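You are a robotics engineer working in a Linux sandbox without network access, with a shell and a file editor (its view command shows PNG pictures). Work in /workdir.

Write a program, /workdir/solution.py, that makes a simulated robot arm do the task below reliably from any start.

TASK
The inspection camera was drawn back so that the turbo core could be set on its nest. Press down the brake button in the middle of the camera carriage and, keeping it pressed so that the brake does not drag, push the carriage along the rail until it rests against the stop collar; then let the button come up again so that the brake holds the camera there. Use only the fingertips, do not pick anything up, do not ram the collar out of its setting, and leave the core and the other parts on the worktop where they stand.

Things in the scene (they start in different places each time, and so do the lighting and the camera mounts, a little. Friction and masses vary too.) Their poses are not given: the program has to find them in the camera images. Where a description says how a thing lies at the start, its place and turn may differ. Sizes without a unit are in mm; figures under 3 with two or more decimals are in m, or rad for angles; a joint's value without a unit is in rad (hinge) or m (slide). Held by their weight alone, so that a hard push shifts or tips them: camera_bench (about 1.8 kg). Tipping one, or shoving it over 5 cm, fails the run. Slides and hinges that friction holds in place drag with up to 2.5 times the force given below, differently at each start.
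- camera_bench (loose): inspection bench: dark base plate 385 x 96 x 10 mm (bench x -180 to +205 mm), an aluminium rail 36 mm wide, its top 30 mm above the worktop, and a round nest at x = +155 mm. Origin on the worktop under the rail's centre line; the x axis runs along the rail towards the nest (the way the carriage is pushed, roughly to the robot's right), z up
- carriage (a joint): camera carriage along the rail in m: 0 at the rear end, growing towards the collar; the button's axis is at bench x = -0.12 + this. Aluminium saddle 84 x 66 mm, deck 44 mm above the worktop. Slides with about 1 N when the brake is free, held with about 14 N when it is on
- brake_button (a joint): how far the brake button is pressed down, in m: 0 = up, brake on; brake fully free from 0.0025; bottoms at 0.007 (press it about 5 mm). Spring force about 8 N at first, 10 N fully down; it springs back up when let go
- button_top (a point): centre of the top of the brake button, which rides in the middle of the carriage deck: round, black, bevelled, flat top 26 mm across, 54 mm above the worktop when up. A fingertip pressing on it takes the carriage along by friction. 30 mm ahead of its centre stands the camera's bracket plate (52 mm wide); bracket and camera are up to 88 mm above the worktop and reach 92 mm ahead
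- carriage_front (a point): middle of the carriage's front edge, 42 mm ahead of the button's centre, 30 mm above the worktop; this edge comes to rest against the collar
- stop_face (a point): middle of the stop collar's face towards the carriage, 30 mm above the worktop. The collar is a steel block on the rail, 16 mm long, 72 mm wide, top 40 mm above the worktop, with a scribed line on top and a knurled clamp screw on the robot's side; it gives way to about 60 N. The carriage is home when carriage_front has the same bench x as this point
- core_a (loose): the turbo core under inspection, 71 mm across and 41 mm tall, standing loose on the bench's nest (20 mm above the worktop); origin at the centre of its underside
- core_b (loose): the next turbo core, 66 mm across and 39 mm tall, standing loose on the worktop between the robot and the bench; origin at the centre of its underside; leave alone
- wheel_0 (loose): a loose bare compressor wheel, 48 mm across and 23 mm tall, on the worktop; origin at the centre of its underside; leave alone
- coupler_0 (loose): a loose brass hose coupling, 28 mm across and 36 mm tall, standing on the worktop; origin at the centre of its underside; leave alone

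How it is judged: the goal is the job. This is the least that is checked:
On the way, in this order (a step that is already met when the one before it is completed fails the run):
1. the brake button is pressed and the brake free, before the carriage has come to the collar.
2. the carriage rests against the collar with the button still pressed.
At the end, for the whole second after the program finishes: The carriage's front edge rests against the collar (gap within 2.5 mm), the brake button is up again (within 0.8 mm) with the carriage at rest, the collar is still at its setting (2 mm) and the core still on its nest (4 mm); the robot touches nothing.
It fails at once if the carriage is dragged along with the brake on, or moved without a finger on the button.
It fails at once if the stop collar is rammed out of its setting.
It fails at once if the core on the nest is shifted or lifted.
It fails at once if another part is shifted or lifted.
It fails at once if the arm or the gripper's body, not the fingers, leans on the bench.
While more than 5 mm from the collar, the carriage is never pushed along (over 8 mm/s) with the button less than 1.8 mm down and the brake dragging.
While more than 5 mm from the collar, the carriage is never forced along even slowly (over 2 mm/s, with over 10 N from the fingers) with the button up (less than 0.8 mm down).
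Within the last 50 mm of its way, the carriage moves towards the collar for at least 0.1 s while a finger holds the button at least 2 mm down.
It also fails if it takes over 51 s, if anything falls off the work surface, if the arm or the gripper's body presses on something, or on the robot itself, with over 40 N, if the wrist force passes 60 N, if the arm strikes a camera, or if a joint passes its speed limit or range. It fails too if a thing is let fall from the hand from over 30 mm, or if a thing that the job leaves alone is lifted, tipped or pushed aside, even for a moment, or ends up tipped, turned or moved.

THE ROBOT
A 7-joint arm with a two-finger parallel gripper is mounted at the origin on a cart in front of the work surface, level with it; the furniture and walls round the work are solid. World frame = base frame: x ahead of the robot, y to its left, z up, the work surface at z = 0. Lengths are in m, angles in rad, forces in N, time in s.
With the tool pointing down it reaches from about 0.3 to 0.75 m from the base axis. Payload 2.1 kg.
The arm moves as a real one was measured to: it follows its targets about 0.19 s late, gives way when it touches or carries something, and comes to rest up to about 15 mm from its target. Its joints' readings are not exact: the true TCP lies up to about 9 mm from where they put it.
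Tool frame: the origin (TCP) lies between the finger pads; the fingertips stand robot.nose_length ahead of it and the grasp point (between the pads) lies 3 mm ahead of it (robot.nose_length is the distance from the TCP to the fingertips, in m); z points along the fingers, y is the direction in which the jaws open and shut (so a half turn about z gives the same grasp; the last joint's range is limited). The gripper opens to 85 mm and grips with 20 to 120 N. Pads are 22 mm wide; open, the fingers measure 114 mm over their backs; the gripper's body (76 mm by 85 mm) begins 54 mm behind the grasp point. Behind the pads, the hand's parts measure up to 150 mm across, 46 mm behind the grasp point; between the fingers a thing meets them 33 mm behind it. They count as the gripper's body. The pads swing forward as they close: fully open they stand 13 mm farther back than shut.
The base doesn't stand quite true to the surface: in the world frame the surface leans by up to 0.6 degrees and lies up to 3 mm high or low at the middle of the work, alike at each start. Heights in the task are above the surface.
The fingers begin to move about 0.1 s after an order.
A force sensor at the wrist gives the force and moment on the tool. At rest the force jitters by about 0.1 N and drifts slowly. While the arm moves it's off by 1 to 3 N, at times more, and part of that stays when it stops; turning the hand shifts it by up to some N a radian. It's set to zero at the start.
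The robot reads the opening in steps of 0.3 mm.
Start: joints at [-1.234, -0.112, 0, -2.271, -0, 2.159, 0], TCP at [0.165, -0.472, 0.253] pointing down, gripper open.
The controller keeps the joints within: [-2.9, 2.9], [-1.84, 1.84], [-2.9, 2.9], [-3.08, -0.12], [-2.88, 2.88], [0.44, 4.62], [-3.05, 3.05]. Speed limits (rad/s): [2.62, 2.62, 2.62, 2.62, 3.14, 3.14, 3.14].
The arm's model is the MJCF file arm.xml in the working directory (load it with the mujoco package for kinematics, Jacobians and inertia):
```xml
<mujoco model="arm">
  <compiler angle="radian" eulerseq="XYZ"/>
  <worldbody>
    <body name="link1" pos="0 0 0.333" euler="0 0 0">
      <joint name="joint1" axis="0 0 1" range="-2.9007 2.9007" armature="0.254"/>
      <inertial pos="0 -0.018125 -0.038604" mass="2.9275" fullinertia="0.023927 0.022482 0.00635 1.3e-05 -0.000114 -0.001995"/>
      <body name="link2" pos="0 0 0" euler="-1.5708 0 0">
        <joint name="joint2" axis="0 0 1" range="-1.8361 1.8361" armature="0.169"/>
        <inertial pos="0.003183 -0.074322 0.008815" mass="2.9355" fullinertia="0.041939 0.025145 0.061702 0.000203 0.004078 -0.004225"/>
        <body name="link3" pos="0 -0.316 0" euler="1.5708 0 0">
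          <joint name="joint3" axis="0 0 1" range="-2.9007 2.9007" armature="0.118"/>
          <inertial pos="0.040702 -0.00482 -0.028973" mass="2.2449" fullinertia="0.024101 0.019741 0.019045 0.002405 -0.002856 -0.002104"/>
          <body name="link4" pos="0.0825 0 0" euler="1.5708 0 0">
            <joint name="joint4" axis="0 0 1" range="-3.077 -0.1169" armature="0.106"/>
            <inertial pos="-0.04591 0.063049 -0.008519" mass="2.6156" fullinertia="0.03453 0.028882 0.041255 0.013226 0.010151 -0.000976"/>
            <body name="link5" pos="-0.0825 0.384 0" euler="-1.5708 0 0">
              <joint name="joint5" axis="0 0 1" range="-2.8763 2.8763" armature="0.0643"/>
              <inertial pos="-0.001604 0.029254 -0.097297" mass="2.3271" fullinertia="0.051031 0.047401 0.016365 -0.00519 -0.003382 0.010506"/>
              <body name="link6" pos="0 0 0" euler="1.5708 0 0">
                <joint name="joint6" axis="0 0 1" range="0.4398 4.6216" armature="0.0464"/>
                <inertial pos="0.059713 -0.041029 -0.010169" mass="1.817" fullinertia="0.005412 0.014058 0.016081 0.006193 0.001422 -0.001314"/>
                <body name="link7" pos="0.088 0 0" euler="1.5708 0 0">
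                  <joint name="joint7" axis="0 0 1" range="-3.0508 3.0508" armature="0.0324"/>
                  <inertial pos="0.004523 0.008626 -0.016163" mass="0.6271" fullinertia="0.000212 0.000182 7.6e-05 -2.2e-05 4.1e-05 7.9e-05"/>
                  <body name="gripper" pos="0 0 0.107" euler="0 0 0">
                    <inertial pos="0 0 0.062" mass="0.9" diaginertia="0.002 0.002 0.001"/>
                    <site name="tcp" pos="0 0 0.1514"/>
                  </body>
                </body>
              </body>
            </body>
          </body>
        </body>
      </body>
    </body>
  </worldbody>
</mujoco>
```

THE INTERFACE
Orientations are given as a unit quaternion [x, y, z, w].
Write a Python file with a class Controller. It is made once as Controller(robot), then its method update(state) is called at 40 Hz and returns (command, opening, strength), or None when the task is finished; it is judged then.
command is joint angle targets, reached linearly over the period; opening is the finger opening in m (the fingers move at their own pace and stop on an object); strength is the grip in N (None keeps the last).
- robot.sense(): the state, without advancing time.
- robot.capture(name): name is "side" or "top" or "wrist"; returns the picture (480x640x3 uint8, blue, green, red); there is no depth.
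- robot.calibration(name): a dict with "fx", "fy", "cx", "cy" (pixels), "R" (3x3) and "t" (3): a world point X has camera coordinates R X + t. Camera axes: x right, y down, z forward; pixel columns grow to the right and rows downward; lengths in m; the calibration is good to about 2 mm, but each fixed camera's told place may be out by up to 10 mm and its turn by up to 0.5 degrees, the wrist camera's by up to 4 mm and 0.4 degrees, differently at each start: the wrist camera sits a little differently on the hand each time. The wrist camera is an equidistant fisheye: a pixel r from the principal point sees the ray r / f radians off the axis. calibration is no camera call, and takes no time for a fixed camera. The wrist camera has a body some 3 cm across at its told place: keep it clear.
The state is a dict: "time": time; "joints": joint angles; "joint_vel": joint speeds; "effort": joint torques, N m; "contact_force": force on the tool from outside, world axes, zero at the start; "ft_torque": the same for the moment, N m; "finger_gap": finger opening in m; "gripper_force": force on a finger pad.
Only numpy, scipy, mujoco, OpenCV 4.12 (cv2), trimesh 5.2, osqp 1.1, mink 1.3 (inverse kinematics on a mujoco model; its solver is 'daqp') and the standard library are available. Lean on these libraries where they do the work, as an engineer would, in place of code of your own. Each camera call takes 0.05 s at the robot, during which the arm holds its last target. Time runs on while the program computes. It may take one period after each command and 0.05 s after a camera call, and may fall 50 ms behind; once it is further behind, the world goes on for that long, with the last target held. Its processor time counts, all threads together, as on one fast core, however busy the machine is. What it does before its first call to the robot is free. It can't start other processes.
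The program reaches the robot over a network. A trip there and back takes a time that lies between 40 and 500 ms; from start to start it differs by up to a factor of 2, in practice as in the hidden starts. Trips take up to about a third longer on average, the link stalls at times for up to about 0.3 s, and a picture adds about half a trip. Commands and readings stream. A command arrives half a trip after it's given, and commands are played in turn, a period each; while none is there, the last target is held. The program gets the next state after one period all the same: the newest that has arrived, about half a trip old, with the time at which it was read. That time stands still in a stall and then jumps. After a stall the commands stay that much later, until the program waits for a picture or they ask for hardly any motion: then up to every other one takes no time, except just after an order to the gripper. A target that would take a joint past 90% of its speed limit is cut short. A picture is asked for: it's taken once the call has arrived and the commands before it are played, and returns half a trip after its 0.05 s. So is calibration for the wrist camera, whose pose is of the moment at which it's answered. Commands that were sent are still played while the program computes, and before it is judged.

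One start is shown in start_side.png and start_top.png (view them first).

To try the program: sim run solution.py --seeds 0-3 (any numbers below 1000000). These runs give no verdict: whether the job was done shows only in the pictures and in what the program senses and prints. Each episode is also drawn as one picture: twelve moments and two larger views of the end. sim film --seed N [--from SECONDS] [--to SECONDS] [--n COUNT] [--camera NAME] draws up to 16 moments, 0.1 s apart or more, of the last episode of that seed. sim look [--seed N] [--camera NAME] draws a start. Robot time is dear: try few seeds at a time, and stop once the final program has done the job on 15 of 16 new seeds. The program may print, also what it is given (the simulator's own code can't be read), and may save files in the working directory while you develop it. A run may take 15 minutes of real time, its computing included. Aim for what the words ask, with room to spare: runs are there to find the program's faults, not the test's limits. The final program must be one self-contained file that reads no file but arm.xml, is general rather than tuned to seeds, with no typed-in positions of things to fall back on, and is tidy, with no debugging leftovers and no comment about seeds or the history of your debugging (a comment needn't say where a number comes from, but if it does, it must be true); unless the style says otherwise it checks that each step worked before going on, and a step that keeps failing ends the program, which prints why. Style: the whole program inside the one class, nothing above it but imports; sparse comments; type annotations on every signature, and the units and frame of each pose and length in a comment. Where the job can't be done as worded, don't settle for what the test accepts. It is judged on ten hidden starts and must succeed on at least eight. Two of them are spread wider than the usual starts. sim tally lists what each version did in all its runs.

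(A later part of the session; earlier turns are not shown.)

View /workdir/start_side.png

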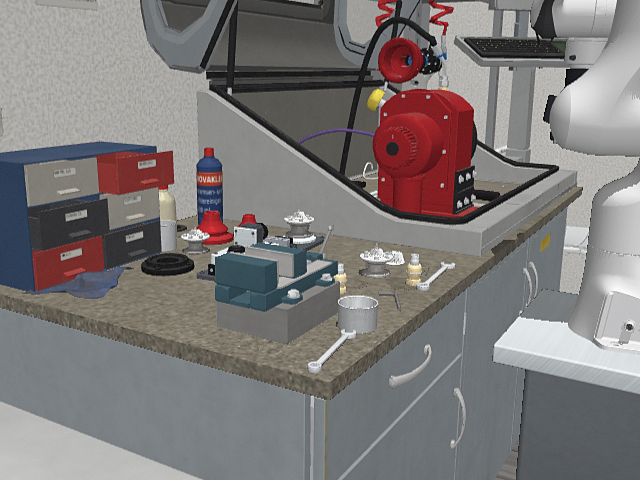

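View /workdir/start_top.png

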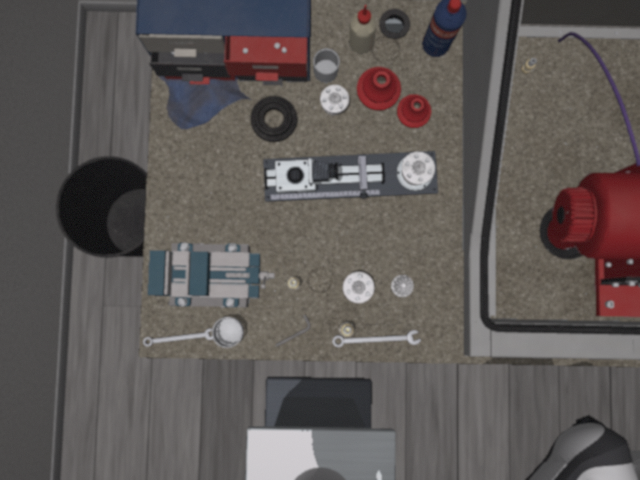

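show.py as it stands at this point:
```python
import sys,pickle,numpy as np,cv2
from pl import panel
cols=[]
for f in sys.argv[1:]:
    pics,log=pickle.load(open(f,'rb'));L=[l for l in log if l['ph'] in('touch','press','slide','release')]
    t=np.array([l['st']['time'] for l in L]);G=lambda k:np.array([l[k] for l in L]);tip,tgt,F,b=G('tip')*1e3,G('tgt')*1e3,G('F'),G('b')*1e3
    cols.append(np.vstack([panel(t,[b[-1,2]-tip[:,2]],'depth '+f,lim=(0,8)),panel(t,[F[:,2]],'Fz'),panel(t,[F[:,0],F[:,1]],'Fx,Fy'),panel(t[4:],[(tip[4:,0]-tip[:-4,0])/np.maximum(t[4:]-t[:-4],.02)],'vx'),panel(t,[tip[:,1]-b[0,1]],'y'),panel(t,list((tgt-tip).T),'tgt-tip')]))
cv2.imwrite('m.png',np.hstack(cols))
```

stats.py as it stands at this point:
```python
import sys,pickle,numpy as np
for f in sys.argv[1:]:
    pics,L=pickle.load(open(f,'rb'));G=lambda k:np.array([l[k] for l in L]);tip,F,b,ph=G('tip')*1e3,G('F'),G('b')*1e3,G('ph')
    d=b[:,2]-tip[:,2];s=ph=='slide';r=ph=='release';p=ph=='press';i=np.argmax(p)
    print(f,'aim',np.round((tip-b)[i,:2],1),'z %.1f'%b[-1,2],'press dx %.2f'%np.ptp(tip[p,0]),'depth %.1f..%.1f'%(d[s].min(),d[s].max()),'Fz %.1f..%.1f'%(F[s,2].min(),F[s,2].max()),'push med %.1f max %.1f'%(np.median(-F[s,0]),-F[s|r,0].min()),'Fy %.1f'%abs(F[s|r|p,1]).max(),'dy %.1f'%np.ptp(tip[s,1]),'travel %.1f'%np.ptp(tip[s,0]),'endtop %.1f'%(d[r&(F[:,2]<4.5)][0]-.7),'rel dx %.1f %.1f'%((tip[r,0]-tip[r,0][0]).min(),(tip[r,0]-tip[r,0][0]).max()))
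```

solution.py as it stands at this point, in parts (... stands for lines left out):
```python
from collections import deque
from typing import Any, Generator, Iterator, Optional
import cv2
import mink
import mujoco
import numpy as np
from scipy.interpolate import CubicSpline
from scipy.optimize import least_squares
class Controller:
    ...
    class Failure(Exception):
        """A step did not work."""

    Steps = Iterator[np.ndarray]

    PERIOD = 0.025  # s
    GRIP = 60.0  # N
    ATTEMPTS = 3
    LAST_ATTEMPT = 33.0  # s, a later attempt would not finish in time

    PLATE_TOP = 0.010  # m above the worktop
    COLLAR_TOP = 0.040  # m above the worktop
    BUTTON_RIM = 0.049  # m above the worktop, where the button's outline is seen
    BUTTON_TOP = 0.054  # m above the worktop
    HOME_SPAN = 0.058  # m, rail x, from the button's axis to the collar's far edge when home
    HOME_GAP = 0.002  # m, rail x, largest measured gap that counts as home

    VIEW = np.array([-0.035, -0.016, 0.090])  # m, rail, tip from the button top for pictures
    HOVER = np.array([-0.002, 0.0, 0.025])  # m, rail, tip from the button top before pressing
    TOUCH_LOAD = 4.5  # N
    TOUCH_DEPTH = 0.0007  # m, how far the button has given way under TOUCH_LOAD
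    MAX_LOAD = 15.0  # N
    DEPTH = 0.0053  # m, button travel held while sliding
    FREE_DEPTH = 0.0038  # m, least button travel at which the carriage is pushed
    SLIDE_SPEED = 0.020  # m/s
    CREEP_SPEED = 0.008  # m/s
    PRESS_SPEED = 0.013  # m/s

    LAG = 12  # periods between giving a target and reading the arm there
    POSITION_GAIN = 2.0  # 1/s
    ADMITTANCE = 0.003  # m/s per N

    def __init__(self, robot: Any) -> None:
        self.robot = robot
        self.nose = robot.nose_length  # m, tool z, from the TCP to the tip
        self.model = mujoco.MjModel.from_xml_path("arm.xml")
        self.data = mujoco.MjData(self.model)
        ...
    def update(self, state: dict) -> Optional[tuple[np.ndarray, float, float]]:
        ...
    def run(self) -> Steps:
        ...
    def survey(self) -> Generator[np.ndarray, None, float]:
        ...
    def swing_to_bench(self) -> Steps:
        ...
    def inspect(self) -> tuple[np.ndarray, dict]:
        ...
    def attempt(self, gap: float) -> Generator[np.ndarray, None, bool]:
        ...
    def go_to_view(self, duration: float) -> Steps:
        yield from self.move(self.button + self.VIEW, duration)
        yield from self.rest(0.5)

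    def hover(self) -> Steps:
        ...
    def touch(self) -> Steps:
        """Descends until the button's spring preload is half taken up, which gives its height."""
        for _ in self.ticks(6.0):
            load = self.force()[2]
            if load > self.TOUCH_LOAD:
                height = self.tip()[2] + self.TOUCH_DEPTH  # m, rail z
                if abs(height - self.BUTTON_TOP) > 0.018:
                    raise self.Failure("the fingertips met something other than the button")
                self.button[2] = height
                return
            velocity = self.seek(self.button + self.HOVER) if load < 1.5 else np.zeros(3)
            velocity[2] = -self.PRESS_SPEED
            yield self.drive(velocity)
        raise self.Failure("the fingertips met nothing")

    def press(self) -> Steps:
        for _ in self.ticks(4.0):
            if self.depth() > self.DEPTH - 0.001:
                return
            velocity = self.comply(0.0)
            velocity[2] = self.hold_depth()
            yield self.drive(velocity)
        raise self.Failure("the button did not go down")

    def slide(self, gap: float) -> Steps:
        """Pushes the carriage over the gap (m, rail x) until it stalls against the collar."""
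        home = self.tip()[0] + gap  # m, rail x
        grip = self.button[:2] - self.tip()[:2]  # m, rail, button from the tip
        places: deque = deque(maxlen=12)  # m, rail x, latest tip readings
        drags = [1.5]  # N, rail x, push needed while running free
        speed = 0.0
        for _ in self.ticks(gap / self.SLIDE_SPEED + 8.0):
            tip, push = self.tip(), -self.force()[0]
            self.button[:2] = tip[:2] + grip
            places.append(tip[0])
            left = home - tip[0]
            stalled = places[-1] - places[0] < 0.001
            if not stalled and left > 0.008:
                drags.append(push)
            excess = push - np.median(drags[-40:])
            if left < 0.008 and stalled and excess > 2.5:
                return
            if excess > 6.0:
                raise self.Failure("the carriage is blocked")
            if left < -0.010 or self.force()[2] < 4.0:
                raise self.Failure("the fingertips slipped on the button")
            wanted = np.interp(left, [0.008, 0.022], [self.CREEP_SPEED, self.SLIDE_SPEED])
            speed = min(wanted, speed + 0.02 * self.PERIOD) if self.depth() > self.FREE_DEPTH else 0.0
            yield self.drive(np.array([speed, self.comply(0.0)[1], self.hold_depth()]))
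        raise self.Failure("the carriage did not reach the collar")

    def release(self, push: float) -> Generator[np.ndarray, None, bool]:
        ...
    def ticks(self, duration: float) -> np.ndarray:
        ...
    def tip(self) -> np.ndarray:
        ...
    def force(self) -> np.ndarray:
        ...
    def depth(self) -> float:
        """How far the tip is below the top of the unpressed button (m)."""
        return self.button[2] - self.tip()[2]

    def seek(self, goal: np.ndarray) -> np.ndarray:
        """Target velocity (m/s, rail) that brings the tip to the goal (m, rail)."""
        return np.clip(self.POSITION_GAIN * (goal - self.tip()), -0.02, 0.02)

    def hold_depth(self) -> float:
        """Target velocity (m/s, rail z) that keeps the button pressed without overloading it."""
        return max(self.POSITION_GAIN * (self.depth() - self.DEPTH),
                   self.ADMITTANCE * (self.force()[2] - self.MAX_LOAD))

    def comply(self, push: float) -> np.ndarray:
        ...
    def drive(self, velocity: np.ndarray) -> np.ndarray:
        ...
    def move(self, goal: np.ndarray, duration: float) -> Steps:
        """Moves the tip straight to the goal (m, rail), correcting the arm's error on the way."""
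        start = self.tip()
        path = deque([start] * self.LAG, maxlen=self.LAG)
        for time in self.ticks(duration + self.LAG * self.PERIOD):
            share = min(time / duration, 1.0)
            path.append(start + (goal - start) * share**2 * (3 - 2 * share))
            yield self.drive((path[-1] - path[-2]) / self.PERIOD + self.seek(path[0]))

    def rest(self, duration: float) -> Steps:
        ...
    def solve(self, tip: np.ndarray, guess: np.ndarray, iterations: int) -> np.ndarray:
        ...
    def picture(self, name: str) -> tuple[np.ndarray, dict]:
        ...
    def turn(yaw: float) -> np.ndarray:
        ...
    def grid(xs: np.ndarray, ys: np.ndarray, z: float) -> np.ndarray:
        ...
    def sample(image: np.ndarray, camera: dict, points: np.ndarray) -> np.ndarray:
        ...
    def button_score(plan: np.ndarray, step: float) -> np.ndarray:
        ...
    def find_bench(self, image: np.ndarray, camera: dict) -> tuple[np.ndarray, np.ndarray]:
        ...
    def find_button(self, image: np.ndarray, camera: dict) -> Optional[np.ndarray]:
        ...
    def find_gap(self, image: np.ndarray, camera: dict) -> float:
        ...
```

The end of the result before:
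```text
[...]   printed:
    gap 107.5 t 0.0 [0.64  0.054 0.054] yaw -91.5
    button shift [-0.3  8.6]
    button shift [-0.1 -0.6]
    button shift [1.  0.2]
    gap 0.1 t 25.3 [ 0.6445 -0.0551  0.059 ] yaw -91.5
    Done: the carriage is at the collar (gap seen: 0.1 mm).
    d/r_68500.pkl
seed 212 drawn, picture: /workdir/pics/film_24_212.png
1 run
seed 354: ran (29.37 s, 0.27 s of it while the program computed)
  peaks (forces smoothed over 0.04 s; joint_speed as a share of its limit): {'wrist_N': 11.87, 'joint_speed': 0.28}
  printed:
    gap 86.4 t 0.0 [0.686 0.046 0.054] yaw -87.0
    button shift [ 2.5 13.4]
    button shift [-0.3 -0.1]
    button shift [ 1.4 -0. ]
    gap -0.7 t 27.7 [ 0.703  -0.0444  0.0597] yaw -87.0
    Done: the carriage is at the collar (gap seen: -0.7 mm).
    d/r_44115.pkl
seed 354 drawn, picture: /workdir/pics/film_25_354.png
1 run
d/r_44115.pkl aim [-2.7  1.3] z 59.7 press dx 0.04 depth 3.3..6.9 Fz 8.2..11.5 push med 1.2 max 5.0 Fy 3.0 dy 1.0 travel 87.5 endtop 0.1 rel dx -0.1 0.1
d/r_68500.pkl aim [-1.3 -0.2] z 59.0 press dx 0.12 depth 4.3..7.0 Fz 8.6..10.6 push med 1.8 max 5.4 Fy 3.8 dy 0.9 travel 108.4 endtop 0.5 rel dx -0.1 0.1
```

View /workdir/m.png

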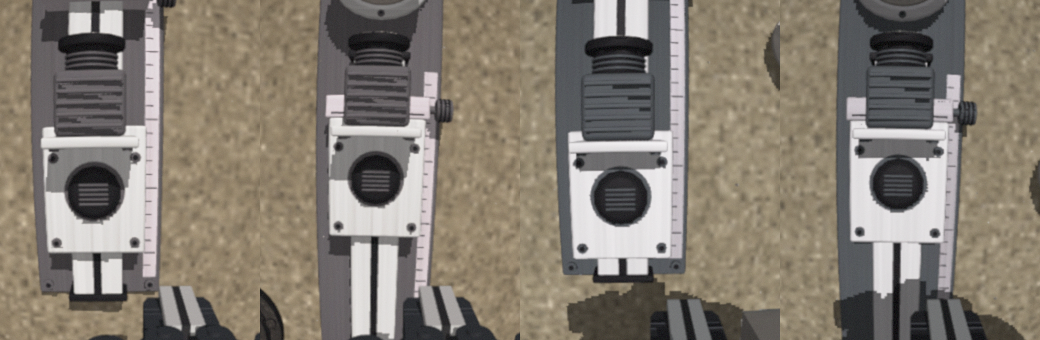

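```bash
cd /workdir; python show.py d/r_44115.pkl d/r_68500.pkl; python -c "
import pickle,numpy as np
np.set_printoptions(precision=2,suppress=True,linewidth=200)
p,L=pickle.load(open('d/r_44115.pkl','rb'))
for l in L[::8]:
    if l['ph']=='slide': print('%.2f'%l['st']['time'],'%.2f'%((l['b'][2]-l['tip'][2])*1e3),(l['tgt']-l['tip'])*1e3,l['F'],l['st']['joint_vel']*100)"
```

View /workdir/m.png

```text
14.41 4.42 [  0.3    0.55 -16.53] [-0.39 -2.78  8.93] [-0.04  0.03  0.14 -2.08 -0.04  3.34 -0.01]
14.61 5.55 [  0.85  -0.98 -15.52] [-0.35 -2.53  9.19] [ 0.11  0.02  0.08 -1.63 -0.01  2.87 -0.05]
14.80 6.48 [  2.19  -2.31 -14.28] [-0.81 -2.11  9.7 ] [ 0.11 -0.02 -0.05 -1.56  0.03  2.45 -0.01]
15.01 6.88 [  4.36  -3.91 -13.28] [-0.82 -2.96 11.44] [ 0.   -0.06  0.02  0.09  0.06 -0.06 -0.  ]
15.20 6.87 [  7.31  -5.54 -12.66] [-0.76 -2.64 11.16] [ 0.06 -0.66  0.07 -1.42  0.06  1.61  0.05]
15.41 6.86 [ 11.02  -6.86 -12.04] [-0.98 -1.93 10.83] [-0.07 -1.48  0.03 -2.98  0.05  3.39  0.07]
15.61 6.87 [ 13.57  -7.7  -11.4 ] [-1.4  -1.26 10.18] [-2.08 -1.32 -0.11 -3.08  0.    3.34 -0.87]
15.80 6.82 [ 13.89  -8.23 -10.83] [-1.3  -0.58  9.78] [-3.21 -1.27 -0.08 -2.31  0.05  2.27 -2.78]
16.00 6.34 [ 13.32  -8.42 -10.8 ] [-1.52 -0.17  9.48] [-3.18 -1.17  0.1  -1.59 -0.01  1.29 -2.9 ]
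16.20 5.78 [ 13.21  -8.46 -11.08] [-0.67 -0.14  9.  ] [-2.73 -0.73 -0.02 -0.79  0.01  0.63 -2.83]
16.41 5.47 [ 13.12  -8.18 -11.28] [-1.25  0.33  8.88] [-2.74 -0.3  -0.07 -0.14  0.08  0.02 -2.86]
16.61 5.34 [ 13.1   -7.98 -11.37] [-1.64  0.33  9.27] [-2.88 -0.11  0.02  0.01 -0.01 -0.04 -2.86]
16.81 5.31 [ 13.06  -7.62 -11.4 ] [-1.02  0.69  8.9 ] [-2.94 -0.05 -0.06  0.    0.    0.08 -2.88]
17.01 5.29 [ 13.01  -7.3  -11.42] [-1.44  0.53  9.08] [-2.82 -0.01 -0.    0.01  0.    0.14 -2.76]
17.21 5.26 [ 13.    -7.08 -11.47] [-1.11  0.22  8.78] [-2.88  0.03  0.01  0.06 -0.06  0.15 -2.83]
17.41 5.23 [ 13.01  -6.8  -11.52] [-1.27  0.46  9.06] [-2.89  0.03 -0.02 -0.04  0.06  0.19 -2.79]
17.60 5.20 [ 13.15  -6.24 -11.59] [-1.29  0.69  9.32] [-2.81  0.03 -0.1  -0.03  0.05  0.25 -2.88]
17.81 5.15 [ 13.    -5.83 -11.69] [-1.52  0.8   9.19] [-2.8  -0.04  0.03  0.02  0.03  0.26 -2.96]
18.00 5.10 [ 13.2   -5.21 -11.81] [-1.2   0.81  8.95] [-2.77  0.07 -0.06  0.03 -0.03  0.38 -2.85]
18.20 5.04 [ 13.21  -4.36 -11.96] [-1.12  1.44  8.89] [-2.87  0.04 -0.01 -0.02  0.09  0.36 -2.86]
18.41 4.96 [ 13.11  -3.46 -12.16] [-1.15  1.62  8.68] [-2.85  0.09  0.04  0.03  0.04  0.27 -2.78]
18.61 4.72 [ 13.17  -2.51 -12.59] [-1.22  1.27  8.96] [-2.73  0.01 -0.08  0.27 -0.01  0.09 -2.76]
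18.81 4.44 [ 13.13  -1.91 -13.17] [-1.2   0.85  8.49] [-2.78 -0.02 -0.05  0.33  0.01  0.04 -2.86]
19.00 4.17 [ 12.72  -1.43 -13.84] [-1.13  0.81  8.7 ] [-2.85  0.    0.03  0.4   0.07 -0.04 -2.75]
19.20 3.89 [ 11.49  -1.16 -14.65] [-1.38  0.28  8.45] [-2.67  0.04 -0.06  0.35  0.    0.02 -2.63]
19.40 3.61 [  8.61  -1.01 -15.56] [-1.28  0.12  8.3 ] [-2.18 -0.   -0.06  0.21  0.02 -0.09 -2.2 ]
19.61 3.41 [  5.84  -0.64 -16.48] [-0.93  0.87  8.76] [-1.4   0.03 -0.07  0.21 -0.05 -0.04 -1.34]
19.80 3.33 [  4.96  -0.07 -17.33] [-1.07  0.97  8.48] [ 0.1  -0.08  0.03  0.03 -0.14  0.04 -0.07]
20.00 3.44 [  4.92   0.51 -18.  ] [-1.05  0.88  8.55] [ 0.06  0.43  0.02  0.25  0.02 -0.09 -0.05]
20.20 4.04 [  5.01   0.88 -18.03] [-1.12  0.64  8.59] [-0.09  0.99 -0.07  0.61 -0.02 -0.04 -0.18]
20.41 4.77 [  5.73   1.08 -17.62] [-1.25  0.1   8.98] [-0.06  0.78  0.02  0.48  0.07  0.01  0.05]
20.61 5.28 [  7.22   0.99 -17.21] [-1.05 -0.25  9.14] [-0.04  0.4  -0.02  0.22 -0.05 -0.02  0.01]
20.81 5.53 [  8.61   0.8  -16.91] [-1.15 -0.24  9.38] [-0.39  0.24 -0.04  0.37  0.01  0.06 -0.61]
21.01 5.56 [  8.92   0.61 -16.77] [-1.19 -0.21  9.39] [-1.3   0.13 -0.04  0.21  0.    0.12 -1.19]
21.21 5.44 [  8.65   0.51 -16.81] [-1.17 -0.1   9.25] [-1.24  0.01 -0.    0.17  0.04 -0.02 -1.27]
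21.40 5.34 [  8.62   0.51 -16.87] [-1.22 -0.05  8.95] [-1.1  -0.   -0.05  0.18 -0.03 -0.01 -1.11]
21.60 5.28 [  8.68   0.44 -16.94] [-1.13 -0.2   8.9 ] [-1.21  0.15  0.31  0.25  2.39 -0.28 -1.11]
21.80 5.38 [ 10.18   0.37 -16.82] [-2.6  -0.19  8.9 ] [-0.08  0.13 -0.1   0.09 -0.06 -0.08 -0.42]
22.01 5.42 [ 11.77   0.21 -16.74] [-2.76 -0.32  9.01] [ 0.03  0.1   0.08  0.12  0.03 -0.06 -0.51]
22.21 5.45 [ 13.29   0.03 -16.65] [-3.42 -0.27  8.89] [-0.03  0.06  0.06 -0.   -0.01  0.02 -0.57]
```

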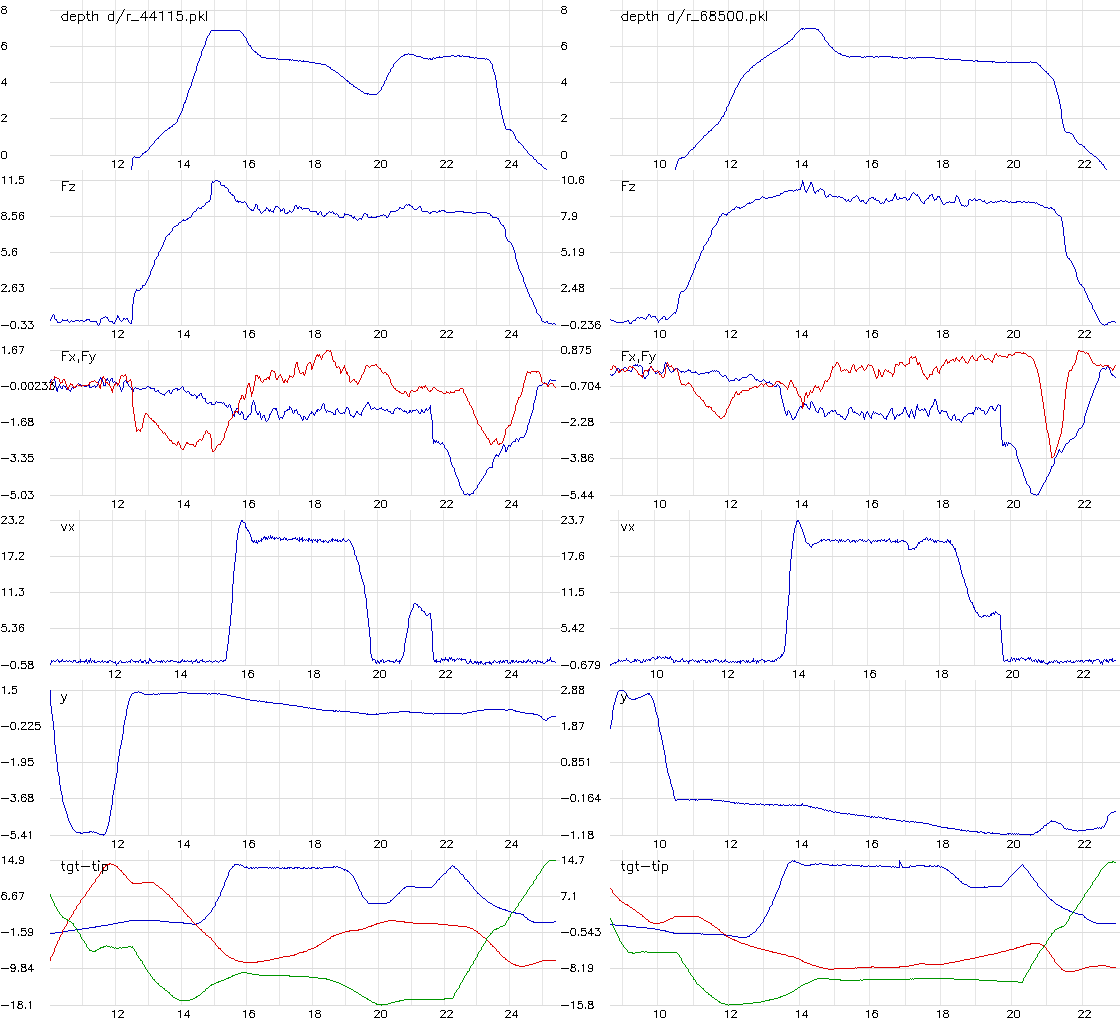

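```bash
cd /workdir; cp solution.py prev.py; python - <<'E'
s=open('solution.py').read()
def R(a,b):
    global s
    assert s.count(a)==1,a
    s=s.replace(a,b)
R("FREE_DEPTH = 0.0038","FREE_DEPTH = 0.004")
R("    DEPTH = 0.0053","    DEPTH = 0.0055")
R("    ADMITTANCE =","    RISE_GAIN = 7.0  # 1/s, for a button that rises during the slide\n    ADMITTANCE =")
R("velocity[2] = self.hold_depth()","velocity[2] = self.hold_depth(self.POSITION_GAIN)")
R("self.depth() > self.DEPTH - 0.001","self.depth() > self.DEPTH - 0.0007")
R('''            speed = min(wanted, speed + 0.02 * self.PERIOD) if self.depth() > self.FREE_DEPTH else 0.0
            yield self.drive(np.array([speed, self.comply(0.0)[1], self.hold_depth()]))
''','''            allowed = np.interp(self.depth(), [self.FREE_DEPTH, self.DEPTH - 0.0003], [0.0, self.SLIDE_SPEED])
            speed = min(wanted, allowed, speed + 0.02 * self.PERIOD)
            gain = self.RISE_GAIN if self.depth() < self.DEPTH else self.POSITION_GAIN
            yield self.drive(np.array([speed, self.comply(0.0)[1], self.hold_depth(gain)]))
''')
R("def hold_depth(self)","def hold_depth(self, gain: float)")
R('''max(self.POSITION_GAIN * (self.depth() - self.DEPTH),
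                   self''','''max(gain * (self.depth() - self.DEPTH), self''')
R('''            velocity = self.seek(self.button + self.HOVER) if load < 1.5 else np.zeros(3)
            velocity[2] = -self.PRESS_SPEED
''','''            velocity = np.array([0.0, 0.0, -self.PRESS_SPEED])
            if load < 1.5:
                goal = self.button + self.HOVER  # m, rail
                velocity[:2] = self.seek(goal)[:2]
                velocity[2] *= np.interp(np.linalg.norm((goal - self.tip())[:2]), [0.0025, 0.005], [1.0, 0.3])
''')
R("self.ticks(6.0)","self.ticks(8.0)")
open('solution.py','w').write(s)
E
cat > loc.py <<'E'
import numpy as np,mujoco,types,prev,solution
from collections import deque
def go(mod,xy,yaw,delay,gap=.1):
    c=mod.Controller(types.SimpleNamespace(nose_length=.022));c.rail=A=c.turn(np.radians(yaw));B=np.r_[xy,.059]@A;c.button=B-[0,0,.005]
    m=mujoco.MjModel.from_xml_path('arm.xml');m.opt.gravity[:]=0;m.opt.timestep=.001;m.opt.integrator=3;m.opt.noslip_iterations=3
    m.dof_frictionloss[:]=[.75,1.2,.85,.75,.65,.75,.3];m.dof_damping[:]=[4,6,5,5,3,2,1];d=mujoco.MjData(m)
    c.target=c.button+c.VIEW;c.command=c.solve(c.target,np.array([0,-.1,0,-2.27,0,2.16,-1.57]),50);d.qpos[:]=c.command
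    res=[]
    def job(): res.append((yield from c.attempt(gap)))
    c.steps=job();Q=deque([c.command]*delay);F=np.zeros(3);anc=None;s=0;u0=c.command;dm=[];land=None;J=np.zeros((6,7));Jt=np.zeros((3,7));g=m.body('gripper').id
    while (r:=c.update(dict(time=d.time,joints=d.qpos.copy(),contact_force=A@F))):
        Q.append(r[0]);u1=Q.popleft();s0=s
        for k in range(25):
            mujoco.mj_step1(m,d);mujoco.mj_jacBody(m,d,J[:3],J[3:],g);P=d.site_xpos[0]+.022*d.site_xmat[0][2::3];mujoco.mj_jac(m,d,Jt,None,P,g);p=P@A;e=u0+(u1-u0)*k/25-d.qpos
            dep=B[2]-p[2];F=np.r_[0,0,np.interp(dep,[-.0008,.0019,.007,.01],[0,8.2,10,50])]
            if F[2]>.5:
                if anc is None: anc=p[:2]-[s,0];land=land if land is not None else (p-B)[:2]*1e3
                x=p[0]-anc[0];lim=(2 if dep>.0025 else 14)/15000;s=min(np.clip(s,x-lim,x+lim),gap);F[:2]=15000*(anc+[s,0]-p[:2])-30*((Jt@d.qvel)@A)[:2]*[.2,1]
            else: anc=None
            d.qfrc_applied[:]=np.array([40,30,50,25,35,25,10])*e+J.T@(np.repeat([400,15],3)*(J@e)-np.repeat([60,2],3)*(J@d.qvel))+Jt.T@(A@F)+[0,1.4,0,-.42,0,-.08,0]
            mujoco.mj_step2(m,d)
        u0=u1
        if s-s0>5e-5: dm.append(dep*1e3)
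    return '%s min %.1f med %.1f land %s t %.0f'%(res,min(dm or[0]),np.median(dm or[0]),None if land is None else np.round(land,1),d.time)
for xy,yaw in[((.69,.045),-87),((.6,.08),-111),((.72,.02),-75),((.55,.0),-70),((.74,.15),-80),((.55,.2),-125),((.62,.1),-84)]:
    for dl in(6,14): print(xy,yaw,dl,'| old',go(prev,xy,yaw,dl),'| new',go(solution,xy,yaw,dl),flush=True)
E
python loc.py
```

```text
(0.69, 0.045) -87 6 | old [True] min 3.3 med 5.3 land [-2.6 -2.6] t 22 | new [True] min 4.6 med 5.6 land [-2.5 -0. ] t 22
Attempt failed: the fingertips did not settle over the button.
Attempt failed: the fingertips did not settle over the button.
(0.69, 0.045) -87 14 | old [False] min 0.0 med 0.0 land [9.5 7.1] t 7 | new [False] min 0.0 med 0.0 land [9.5 7.1] t 7
(0.6, 0.08) -111 6 | old [True] min 5.4 med 5.5 land [-1.5  0.4] t 18 | new [True] min 5.6 med 5.8 land [-1.5  0.4] t 18
Attempt failed: the fingertips did not settle over the button.
Attempt failed: the fingertips did not settle over the button.
(0.6, 0.08) -111 14 | old [False] min 0.0 med 0.0 land None t 7 | new [False] min 0.0 med 0.0 land None t 7
(0.72, 0.02) -75 6 | old [True] min 2.5 med 5.4 land [-3.4 -2.7] t 22 | new [True] min 3.4 med 5.6 land [-2.7 -0.2] t 22
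Attempt failed: the fingertips did not settle over the button.
Attempt failed: the fingertips did not settle over the button.
(0.72, 0.02) -75 14 | old [False] min 0.0 med 0.0 land [9.9 7.8] t 7 | new [False] min 0.0 med 0.0 land [9.9 7.8] t 7
(0.55, 0.0) -70 6 | old [True] min 3.7 med 5.4 land [-3.1 -0.5] t 21 | new [True] min 4.7 med 5.6 land [-2.5  0.8] t 22
Attempt failed: the fingertips did not settle over the button.
Attempt failed: the fingertips did not settle over the button.
(0.55, 0.0) -70 14 | old [False] min 0.0 med 0.0 land [9.5 6.8] t 7 | new [False] min 0.0 med 0.0 land [9.5 6.8] t 7
(0.74, 0.15) -80 6 | old [True] min 3.5 med 5.1 land [-2.6 -3.3] t 21 | new [True] min 4.5 med 5.5 land [-2.6 -0. ] t 22
Attempt failed: the fingertips did not settle over the button.
Attempt failed: the fingertips did not settle over the button.
(0.74, 0.15) -80 14 | old [False] min 0.0 med 0.0 land [9.5 7.8] t 7 | new [False] min 0.0 med 0.0 land [9.5 7.8] t 7
(0.55, 0.2) -125 6 | old [True] min 5.4 med 5.6 land [-2.4 -0.5] t 19 | new [True] min 5.6 med 5.8 land [-2.4 -0.5] t 20
Attempt failed: the fingertips did not settle over the button.
Attempt failed: the fingertips did not settle over the button.
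(0.55, 0.2) -125 14 | old [False] min 0.0 med 0.0 land None t 7 | new [False] min 0.0 med 0.0 land None t 7
(0.62, 0.1) -84 6 | old [True] min 3.8 med 5.3 land [-2.6 -2.5] t 22 | new [True] min 4.6 med 5.5 land [-2.5  0.2] t 22
Attempt failed: the fingertips did not settle over the button.
Attempt failed: the fingertips did not settle over the button.
(0.62, 0.1) -84 14 | old [False] min 0.0 med 0.0 land None t 7 | new [False] min 0.0 med 0.0 land None t 7
```

```bash
cd /workdir; python - <<'E'
s=open('solution.py').read()
def R(a,b):
    global s
    assert s.count(a)==1,a
    s=s.replace(a,b)
a=s.index('        """Moves the tip straight');b=s.index("    def rest(")
s=s[:a]+'''        """Moves the tip to the goal (m, rail), steering it back onto the straight line as it goes."""
        way = goal - self.tip()  # m, rail
        across = np.eye(3) - np.outer(way, way) / (way @ way)
        for time in self.ticks(duration + 0.5):
            share = min(time / duration, 1.0)
            steer = self.POSITION_GAIN * across @ (goal - self.tip())
            yield self.drive(way * 6 * share * (1 - share) / duration + steer)

'''+s[b:]
R("    LAG = 12  # periods between giving a target and reading the arm there\n","")
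R("self.rest(0.5)","self.rest(0.4)")
R("LAST_ATTEMPT = 33.0  # s, a later attempt would not","LAST_ATTEMPT = 32.0  # s, a later attempt might not")
open('solution.py','w').write(s)
E
sed -i "s/for dl in(6,14): .*/for dl in(4,9,14): print(xy,yaw,dl,go(solution,xy,yaw,dl),flush=True)/" loc.py; python loc.py
```

```text
(0.69, 0.045) -87 4 [True] min 4.7 med 5.5 land [-1.4  1.4] t 19
(0.69, 0.045) -87 9 [True] min 4.4 med 6.1 land [-1.5  0.3] t 20
(0.69, 0.045) -87 14 [True] min 4.5 med 5.8 land [-1.4 -1.8] t 20
(0.6, 0.08) -111 4 [True] min 5.6 med 5.7 land [-1.6  0.2] t 19
(0.6, 0.08) -111 9 [True] min 5.6 med 5.7 land [-1.6  0.3] t 19
(0.6, 0.08) -111 14 [True] min 5.6 med 5.7 land [-1.5  0.3] t 19
(0.72, 0.02) -75 4 [True] min 3.9 med 5.6 land [-1.1  1.2] t 20
(0.72, 0.02) -75 9 [True] min 2.9 med 5.7 land [-1.4 -0.6] t 20
(0.72, 0.02) -75 14 [True] min 2.5 med 6.2 land [-2.  -3.4] t 22
(0.55, 0.0) -70 4 [True] min 5.0 med 5.6 land [-1.3  0.3] t 19
(0.55, 0.0) -70 9 [True] min 5.2 med 5.7 land [-1.   1.1] t 19
(0.55, 0.0) -70 14 [True] min 5.1 med 5.7 land [-1.4 -0.2] t 19
(0.74, 0.15) -80 4 [True] min 4.6 med 5.5 land [-1.5  0.7] t 19
(0.74, 0.15) -80 9 [True] min 4.6 med 5.5 land [-1.2 -3.1] t 21
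(0.74, 0.15) -80 14 [True] min 4.2 med 6.1 land [-1.7  3.8] t 22
(0.55, 0.2) -125 4 [True] min 5.6 med 5.8 land [-1.7  0.5] t 19
(0.55, 0.2) -125 9 [True] min 5.6 med 5.8 land [-1.7  0.5] t 19
(0.55, 0.2) -125 14 [True] min 5.6 med 5.8 land [-1.7  0.6] t 19
(0.62, 0.1) -84 4 [True] min 4.6 med 5.6 land [-1.5  1.1] t 19
(0.62, 0.1) -84 9 [True] min 4.3 med 6.1 land [-1.6  1.7] t 20
(0.62, 0.1) -84 14 [True] min 4.1 med 6.3 land [-1.4  0.1] t 20
```

```bash
cd /workdir; mv d/r_* d/old; cat solution.py logtail.py > dev.py; (sim run dev.py --seeds 354; sim run dev.py --seeds 500-503) | grep -v -e drawn -e "button shift"; python stats.py d/r_*
```

```text
seed 354: ran (28.25 s, 0.24 s of it while the program computed)
  peaks (forces smoothed over 0.04 s; joint_speed as a share of its limit): {'wrist_N': 11.71, 'joint_speed': 0.28}
  printed:
    gap 86.4 t 0.0 [0.686 0.046 0.054] yaw -87.0
    gap -0.9 t 26.6 [ 0.7031 -0.0442  0.0596] yaw -87.0
    Done: the carriage is at the collar (gap seen: -0.9 mm).
    d/r_44115.pkl
1 run
seed 500: ran (24.21 s, 0.25 s of it while the program computed)
  peaks (forces smoothed over 0.04 s; joint_speed as a share of its limit): {'wrist_N': 11.05, 'joint_speed': 0.3}
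  printed:
    gap 84.5 t 0.0 [0.708 0.114 0.054] yaw -101.5
    gap -0.9 t 22.5 [0.6843 0.0245 0.06  ] yaw -101.5
    Done: the carriage is at the collar (gap seen: -0.9 mm).
    d/r_54825.pkl
seed 501: ran (27.97 s, 0.25 s of it while the program computed)
  peaks (forces smoothed over 0.04 s; joint_speed as a share of its limit): {'wrist_N': 13.32, 'joint_speed': 0.29}
  printed:
    gap 109.7 t 0.0 [0.594 0.062 0.054] yaw -97.5
    gap 0.0 t 26.4 [ 0.5998 -0.06    0.0585] yaw -97.5
    Done: the carriage is at the collar (gap seen: 0.0 mm).
    d/r_07254.pkl
seed 502: ran (24.08 s, 0.26 s of it while the program computed)
  peaks (forces smoothed over 0.04 s; joint_speed as a share of its limit): {'wrist_N': 10.84, 'joint_speed': 0.31}
  printed:
    gap 84.6 t 0.0 [0.674 0.118 0.054] yaw -99.5
    gap -1.3 t 22.5 [0.6605 0.0238 0.0595] yaw -99.5
    Done: the carriage is at the collar (gap seen: -1.3 mm).
    d/r_59134.pkl
seed 503: ran (26.35 s, 0.27 s of it while the program computed)
  peaks (forces smoothed over 0.04 s; joint_speed as a share of its limit): {'wrist_N': 13.48, 'joint_speed': 0.28}
  printed:
    gap 80.2 t 0.0 [0.558 0.024 0.054] yaw -98.5
    gap -0.5 t 24.7 [ 0.5601 -0.0649  0.0579] yaw -98.5
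    Done: the carriage is at the collar (gap seen: -0.5 mm).
    d/r_17107.pkl
4 run
d/r_07254.pkl aim [-1.9  0.2] z 58.5 press dx 0.10 depth 4.8..7.0 Fz 8.7..13.3 push med 1.8 max 5.0 Fy 2.9 dy 0.5 travel 110.3 endtop 0.5 rel dx -0.1 0.1
d/r_17107.pkl aim [-2.   0.6] z 57.9 press dx 0.11 depth 4.8..7.1 Fz 8.8..13.5 push med 1.2 max 4.5 Fy 3.0 dy 0.6 travel 81.1 endtop 0.4 rel dx -0.1 0.1
d/r_44115.pkl aim [-1.7 -1.9] z 59.6 press dx 0.05 depth 4.1..7.1 Fz 8.2..11.3 push med 1.2 max 4.9 Fy 2.9 dy 1.0 travel 87.5 endtop 0.2 rel dx -0.1 0.1
d/r_54825.pkl aim [-1.4 -1.1] z 60.0 press dx 0.06 depth 4.9..7.0 Fz 8.6..11.1 push med 1.9 max 5.3 Fy 2.4 dy 0.2 travel 84.5 endtop 0.6 rel dx -0.2 0.1
d/r_59134.pkl aim [-1.8  0.2] z 59.5 press dx 0.07 depth 4.9..6.9 Fz 8.8..10.8 push med 1.1 max 4.9 Fy 1.9 dy 0.9 travel 85.5 endtop 0.5 rel dx -0.1 0.2
```

```bash
cd /workdir; mkdir -p d/fin; mv d/r_* d/fin; sim run dev.py --seeds 504-509 | grep -v -e drawn -e "button shift" -e "  gap"; python stats.py d/r_*; sim run solution.py --seeds 510-515 | grep -v drawn; sim tally | tail -3; python -c "
import pickle,glob,cv2,numpy as np
for f in glob.glob('d/r_*')+glob.glob('d/fin/r_*'):
    L=pickle.load(open(f,'rb'))[1];print('%.1f'%(1e3*np.median([l['b'][2]-l['tip'][2] for l in L if l['ph']=='slide'])),end=' ')
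B=[cv2.imread(glob.glob(f'pics/film_*_{s}.png')[0])[675:1015,190:410] for s in range(500,516)]
cv2.imwrite('m.png',np.vstack([np.hstack(B[:8]),np.hstack(B[8:])]))"; sed -n 236,400p solution.py
```

View /workdir/m.png

```text
seed 504: ran (28.09 s, 0.25 s of it while the program computed)
  peaks (forces smoothed over 0.04 s; joint_speed as a share of its limit): {'wrist_N': 12.47, 'joint_speed': 0.27}
  printed:
    Done: the carriage is at the collar (gap seen: -0.1 mm).
    d/r_54668.pkl
seed 505: ran (24.48 s, 0.25 s of it while the program computed)
  peaks (forces smoothed over 0.04 s; joint_speed as a share of its limit): {'wrist_N': 11.94, 'joint_speed': 0.33}
  printed:
    Done: the carriage is at the collar (gap seen: -0.5 mm).
    d/r_61352.pkl
seed 506: ran (26.09 s, 0.26 s of it while the program computed)
  peaks (forces smoothed over 0.04 s; joint_speed as a share of its limit): {'wrist_N': 10.65, 'joint_speed': 0.31}
  printed:
    Done: the carriage is at the collar (gap seen: -0.1 mm).
    d/r_31409.pkl
seed 507: ran (26.12 s, 0.28 s of it while the program computed)
  peaks (forces smoothed over 0.04 s; joint_speed as a share of its limit): {'wrist_N': 11.5, 'joint_speed': 0.28}
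  printed:
    Done: the carriage is at the collar (gap seen: -0.4 mm).
    d/r_63579.pkl
seed 508: ran (25.75 s, 0.29 s of it while the program computed)
  peaks (forces smoothed over 0.04 s; joint_speed as a share of its limit): {'wrist_N': 11.39, 'joint_speed': 0.31}
  printed:
    Done: the carriage is at the collar (gap seen: -0.4 mm).
    d/r_57667.pkl
seed 509: ran (27.94 s, 0.28 s of it while the program computed)
  peaks (forces smoothed over 0.04 s; joint_speed as a share of its limit): {'wrist_N': 11.0, 'joint_speed': 0.29}
  printed:
    Done: the carriage is at the collar (gap seen: 0.9 mm).
    d/r_26543.pkl
6 run
d/r_26543.pkl aim [-1.9 -0.2] z 59.2 press dx 0.06 depth 4.9..7.1 Fz 8.8..11.3 push med 1.0 max 5.0 Fy 1.9 dy 0.4 travel 110.4 endtop 0.6 rel dx -0.1 0.1
d/r_31409.pkl aim [-1.8 -0.2] z 59.6 press dx 0.07 depth 4.8..6.8 Fz 8.5..10.4 push med 1.4 max 4.6 Fy 1.9 dy 0.3 travel 88.7 endtop 0.6 rel dx -0.1 0.2
d/r_54668.pkl aim [-1.8 -0.3] z 58.4 press dx 0.06 depth 4.4..7.1 Fz 8.5..11.4 push med 1.5 max 5.4 Fy 3.8 dy 0.6 travel 97.6 endtop 0.3 rel dx -0.2 0.1
d/r_57667.pkl aim [-1.9  0. ] z 59.0 press dx 0.06 depth 4.8..7.1 Fz 8.9..11.6 push med 1.0 max 4.1 Fy 1.8 dy 0.8 travel 79.1 endtop 0.5 rel dx -0.1 0.3
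d/r_61352.pkl aim [-1.9  0.1] z 59.5 press dx 0.06 depth 4.8..6.8 Fz 8.2..11.3 push med 1.4 max 4.8 Fy 2.3 dy 0.7 travel 88.6 endtop 0.2 rel dx -0.1 0.1
d/r_63579.pkl aim [-1.7 -0.2] z 58.8 press dx 0.06 depth 4.9..6.9 Fz 8.6..11.1 push med 1.4 max 4.9 Fy 2.0 dy 0.4 travel 71.3 endtop 0.3 rel dx -0.1 0.1
seed 510: ran (25.84 s, 0.17 s of it while the program computed)
  peaks (forces smoothed over 0.04 s; joint_speed as a share of its limit): {'wrist_N': 10.21, 'joint_speed': 0.33}
  printed:
    Done: the carriage is at the collar (gap seen: 0.2 mm).
seed 511: ran (25.74 s, 0.21 s of it while the program computed)
  peaks (forces smoothed over 0.04 s; joint_speed as a share of its limit): {'wrist_N': 11.22, 'joint_speed': 0.3}
  printed:
    Done: the carriage is at the collar (gap seen: 1.1 mm).
seed 512: ran (27.46 s, 0.19 s of it while the program computed)
  peaks (forces smoothed over 0.04 s; joint_speed as a share of its limit): {'wrist_N': 11.33, 'joint_speed': 0.31}
  printed:
    Done: the carriage is at the collar (gap seen: -0.3 mm).
seed 513: ran (24.17 s, 0.2 s of it while the program computed)
  peaks (forces smoothed over 0.04 s; joint_speed as a share of its limit): {'wrist_N': 10.33, 'joint_speed': 0.31}
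  printed:
    Done: the carriage is at the collar (gap seen: 0.0 mm).
seed 514: ran (25.05 s, 0.19 s of it while the program computed)
  peaks (forces smoothed over 0.04 s; joint_speed as a share of its limit): {'wrist_N': 13.83, 'joint_speed': 0.29}
  printed:
    Done: the carriage is at the collar (gap seen: -0.7 mm).
seed 515: ran (25.1 s, 0.17 s of it while the program computed)
  peaks (forces smoothed over 0.04 s; joint_speed as a share of its limit): {'wrist_N': 10.52, 'joint_speed': 0.27}
  printed:
    Done: the carriage is at the collar (gap seen: -0.3 mm).
6 run
version 8, dev.py: 2 runs, on seeds 212,354; peak wrist force 12 N, highest fall 0 mm, largest shift of a thing to be left alone 0 mm
version 9, dev.py: 11 runs, on seeds 354,500-509; peak wrist force 14 N, highest fall 0 mm, largest shift of a thing to be left alone 0 mm
version 10, solution.py as it stands: 6 runs, on seeds 510-515; peak wrist force 14 N, highest fall 0 mm, largest shift of a thing to be left alone 0 mm
5.6 5.6 5.7 5.6 5.6 5.7 5.6 5.8 5.6 6.0 5.7             if self.tip()[2] > clear:
                return bool(rose)
            velocity = self.comply(push if self.depth() > 0.0005 else 0.0)
            velocity[2] = self.PRESS_SPEED
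            yield self.drive(velocity)
        raise self.Failure("the fingertips did not come off the button")

    # Motion

    def ticks(self, duration: float) -> np.ndarray:
        return np.arange(1, round(duration / self.PERIOD) + 1) * self.PERIOD

    def tip(self) -> np.ndarray:
        """Tip position by the joint readings (m, rail)."""
        self.data.qpos[:] = self.state["joints"]
        mujoco.mj_kinematics(self.model, self.data)
        site = self.data.site("tcp")
        return (site.xpos + self.nose * site.xmat.reshape(3, 3)[:, 2]) @ self.rail

    def force(self) -> np.ndarray:
        """Force on the fingers (N, rail)."""
        return (np.mean(list(self.forces)[-3:], axis=0) - self.tare) @ self.rail

    def depth(self) -> float:
        """How far the tip is below the top of the unpressed button (m)."""
        return self.button[2] - self.tip()[2]

    def seek(self, goal: np.ndarray) -> np.ndarray:
        """Target velocity (m/s, rail) that brings the tip to the goal (m, rail)."""
        return np.clip(self.POSITION_GAIN * (goal - self.tip()), -0.02, 0.02)

    def hold_depth(self, gain: float) -> float:
        """Target velocity (m/s, rail z) that keeps the button pressed without overloading it."""
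        return max(gain * (self.depth() - self.DEPTH), self.ADMITTANCE * (self.force()[2] - self.MAX_LOAD))

    def comply(self, push: float) -> np.ndarray:
        """Target velocity (m/s, rail) that gives way to all but a push (N, rail x)."""
        return np.clip(self.ADMITTANCE * (self.force() + [push, 0, 0]), -0.015, 0.015)

    def drive(self, velocity: np.ndarray) -> np.ndarray:
        """Advances the target by one period at this velocity (m/s, rail)."""
        self.target = self.target + velocity * self.PERIOD
        return self.solve(self.target, self.command, 3)

    def move(self, goal: np.ndarray, duration: float) -> Steps:
        """Moves the tip to the goal (m, rail), steering it back onto the straight line as it goes."""
        way = goal - self.tip()  # m, rail
        across = np.eye(3) - np.outer(way, way) / (way @ way)
        for time in self.ticks(duration + 0.5):
            share = min(time / duration, 1.0)
            steer = self.POSITION_GAIN * across @ (goal - self.tip())
            yield self.drive(way * 6 * share * (1 - share) / duration + steer)

    def rest(self, duration: float) -> Steps:
        for _ in self.ticks(duration):
            yield self.command

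    def solve(self, tip: np.ndarray, guess: np.ndarray, iterations: int) -> np.ndarray:
        """Joints for this tip (m, rail): fingers down, jaws across the rail, wrist camera ahead."""
        tool = self.rail @ np.diag([-1.0, 1.0, -1.0])
        tcp = self.rail @ tip - self.nose * tool[:, 2]  # m, world
        self.tool_task.set_target(mink.SE3.from_rotation_and_translation(mink.SO3.from_matrix(tool), tcp))
        self.config.update(guess)
        tasks = [self.tool_task, self.elbow_task]
        for _ in range(iterations):
            step = mink.solve_ik(self.config, tasks, 1.0, "daqp", damping=1e-3, limits=self.limits)
            self.config.integrate_inplace(step, 1.0)
        return self.config.q.copy()

    # Vision

    def picture(self, name: str) -> tuple[np.ndarray, dict]:
        image = self.robot.capture(name).astype(np.float32)
        return image, dict(self.robot.calibration(name), fisheye=name == "wrist")

    @staticmethod
    def turn(yaw: float) -> np.ndarray:
        return cv2.Rodrigues(np.array([0.0, 0.0, yaw]))[0]

    @staticmethod
    def grid(xs: np.ndarray, ys: np.ndarray, z: float) -> np.ndarray:
        """Level grid of points (m, the caller's frame), with x along each row."""
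        x, y = np.meshgrid(xs, ys)
        return np.stack([x, y, np.full_like(x, z)], axis=-1)

    @staticmethod
    def sample(image: np.ndarray, camera: dict, points: np.ndarray) -> np.ndarray:
        """What the picture shows at a grid of points (m, world)."""
        x, y, z = np.moveaxis(points @ np.transpose(camera["R"]) + camera["t"], -1, 0)
        off_axis = np.hypot(x, y) + 1e-12
        scale = np.arctan2(off_axis, z) / off_axis if camera["fisheye"] else 1 / z
        columns = np.float32(x * scale * camera["fx"] + camera["cx"])
        rows = np.float32(y * scale * camera["fy"] + camera["cy"])
        return cv2.remap(image, columns, rows, cv2.INTER_LINEAR)

    @staticmethod
    def button_score(plan: np.ndarray, step: float) -> np.ndarray:
        """How much each cell (step m wide) of a plan view looks like a dark disc on a bright deck."""
        reach = round(0.024 / step)
        y, x = np.mgrid[-reach:reach + 1, -reach:reach + 1] * step  # m, from the cell
        radius = np.hypot(x, y)
        sector = np.round(np.arctan2(y, x) * 6 / np.pi) % 12
        ring = (radius > 0.019) & (radius < 0.024)
        masks = [radius < 0.015] + [ring & (sector == index) for index in range(12)]
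        disc, *deck = [cv2.filter2D(plan, -1, mask / mask.sum()) for mask in masks]
        # The darker half of the ring is averaged, as the bracket may hide or shade a part of it.
        contrast = np.sort(deck, axis=0)[:6].mean(axis=0) - disc
        return cv2.GaussianBlur(contrast, (0, 0), 1)

    def find_bench(self, image: np.ndarray, camera: dict) -> tuple[np.ndarray, np.ndarray]:
        """Rail axes (world) and button top (m, rail), searched for over the arm's reach."""
        grey = image.mean(axis=2)
        step = 0.002  # m
        points = self.grid(np.arange(0.3, 0.85, step), np.arange(-0.35, 0.45, step), self.BUTTON_RIM)  # m, world
        score = self.button_score(self.sample(grey, camera, points), step)

        # The base plate is blue-grey and the worktop brown: compare them along the plate's long edges.
        warmth = np.clip((image[..., 2] - image[..., 0]) / (grey + 10), 0, 0.3)
        sides = np.array([-0.056, -0.052, -0.044, -0.040, 0.040, 0.044, 0.052, 0.056])  # m, rail y
        lanes = self.grid(np.arange(-0.04, 0.26, 0.003), sides, self.PLATE_TOP)  # m, rail, from the button
        weights = np.sign(np.abs(sides) - 0.048) / 4
        turns = [self.turn(yaw) for yaw in np.radians(np.arange(-150, -30, 0.5))]
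        candidates = []
        for _ in range(6):
            foot = points.reshape(-1, 3)[score.argmax()] * [1, 1, 0]  # m, world
            fits = [weights @ self.sample(warmth, camera, lanes @ turn.T + foot).mean(axis=1) for turn in turns]
            candidates.append((max(fits) * max(score.max(), 0.0), turns[np.argmax(fits)], foot))
            score[np.linalg.norm((points - foot)[..., :2], axis=-1) < 0.03] = -np.inf
        quality, rail, foot = max(candidates, key=lambda candidate: candidate[0])
        if quality < 2.0:
            raise self.Failure("no button on a base plate was seen")
        return rail, foot @ rail + [0, 0, self.BUTTON_TOP]

    def find_button(self, image: np.ndarray, camera: dict) -> Optional[np.ndarray]:
        """Centre of the button's outline (m, rail x and y), if it is seen near where it is expected."""
        step = 0.0005  # m
        span = np.arange(-0.070, 0.070, step)
        points = self.button + self.grid(span, span, self.BUTTON_RIM - self.BUTTON_TOP)  # m, rail
        plan = self.sample(image.mean(axis=2), camera, points @ self.rail.T)
        score = self.button_score(plan[::2, ::2], 2 * step)[25:-25, 25:-25]
        rough = points[::2, ::2][25:-25, 25:-25].reshape(-1, 3)[score.argmax(), :2]

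        radius = np.linalg.norm(points[..., :2] - rough, axis=-1)
        deck = np.percentile(plan[(radius > 0.021) & (radius < 0.025)], 5)
        level = (np.median(plan[radius < 0.012]) + deck) / 2
        dark = np.uint8((plan < level) & (radius < 0.024))
        outlines = cv2.findContours(dark, cv2.RETR_EXTERNAL, cv2.CHAIN_APPROX_NONE)[0]
        if score.max() < 10 or not outlines:
            return None
        columns, rows = max(outlines, key=cv2.contourArea)[:, 0].T
        rim = points[rows, columns, :2]
        fit = least_squares(lambda circle: np.linalg.norm(rim - circle[:2], axis=1) - circle[2],
                            [*rough, 0.016], loss="soft_l1", f_scale=step)
        return fit.x[:2] if 0.014 < fit.x[2] < 0.022 and np.median(np.abs(fit.fun)) < 0.001 else None

    def find_gap(self, image: np.ndarray, camera: dict) -> float:
        """Gap from the carriage to the collar (m, rail x), by the collar's far edge beside the rail."""
        step = 0.0005  # m
        along = np.arange(0.038, 0.225, step)  # m, rail x, from the button
        across = np.outer([-1, 1], np.arange(0.025, 0.032, 0.001)).ravel()  # m, rail y
        points = self.button + self.grid(along, across, self.COLLAR_TOP - self.BUTTON_TOP)
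        lanes = np.log(self.sample(image.mean(axis=2), camera, points @ self.rail.T) + 5)
        seen = (lanes > np.log(6)).all(axis=0)
        lanes = lanes.reshape(2, -1, len(along)).mean(axis=1)[:, seen]
```

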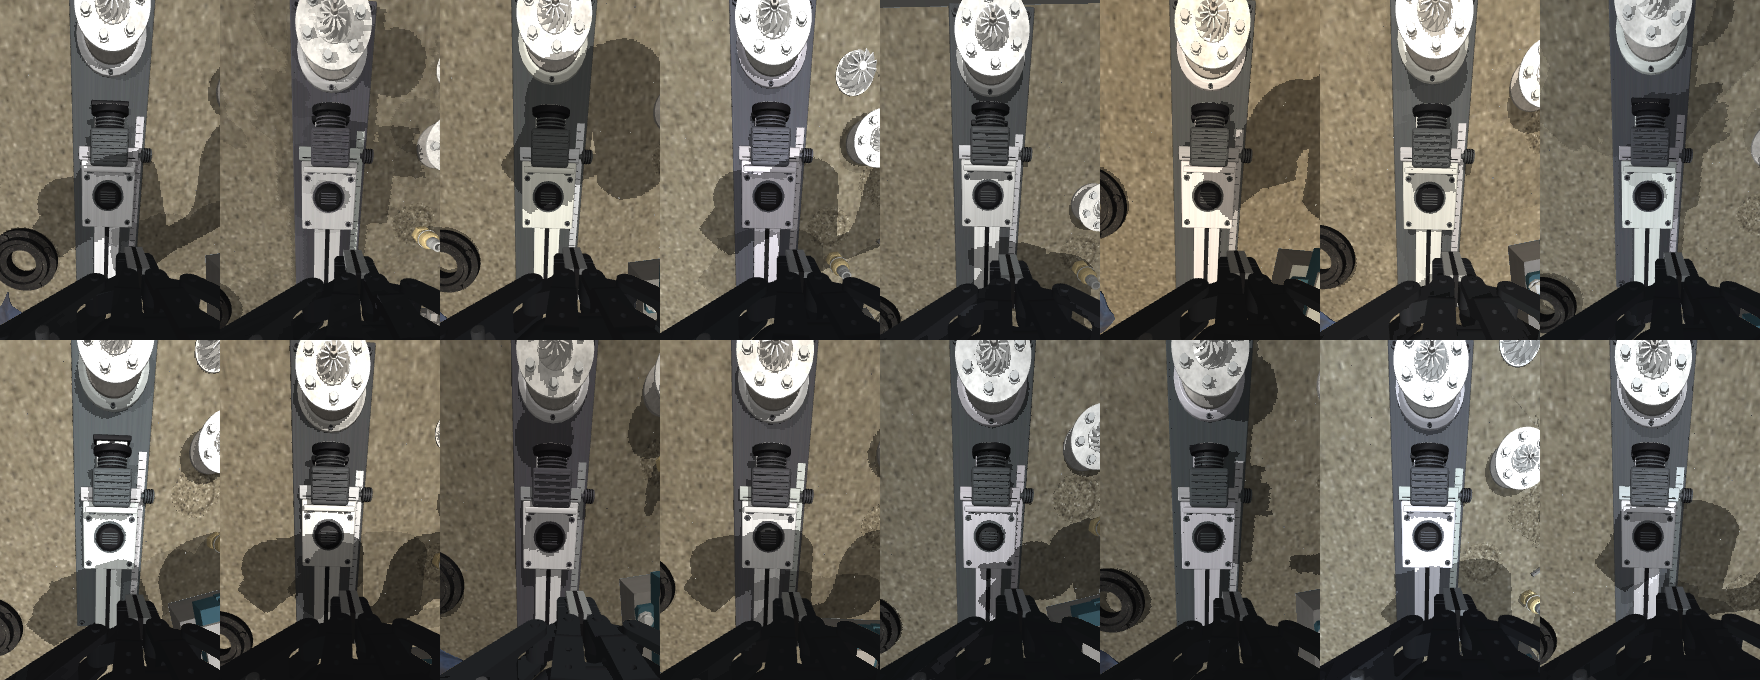

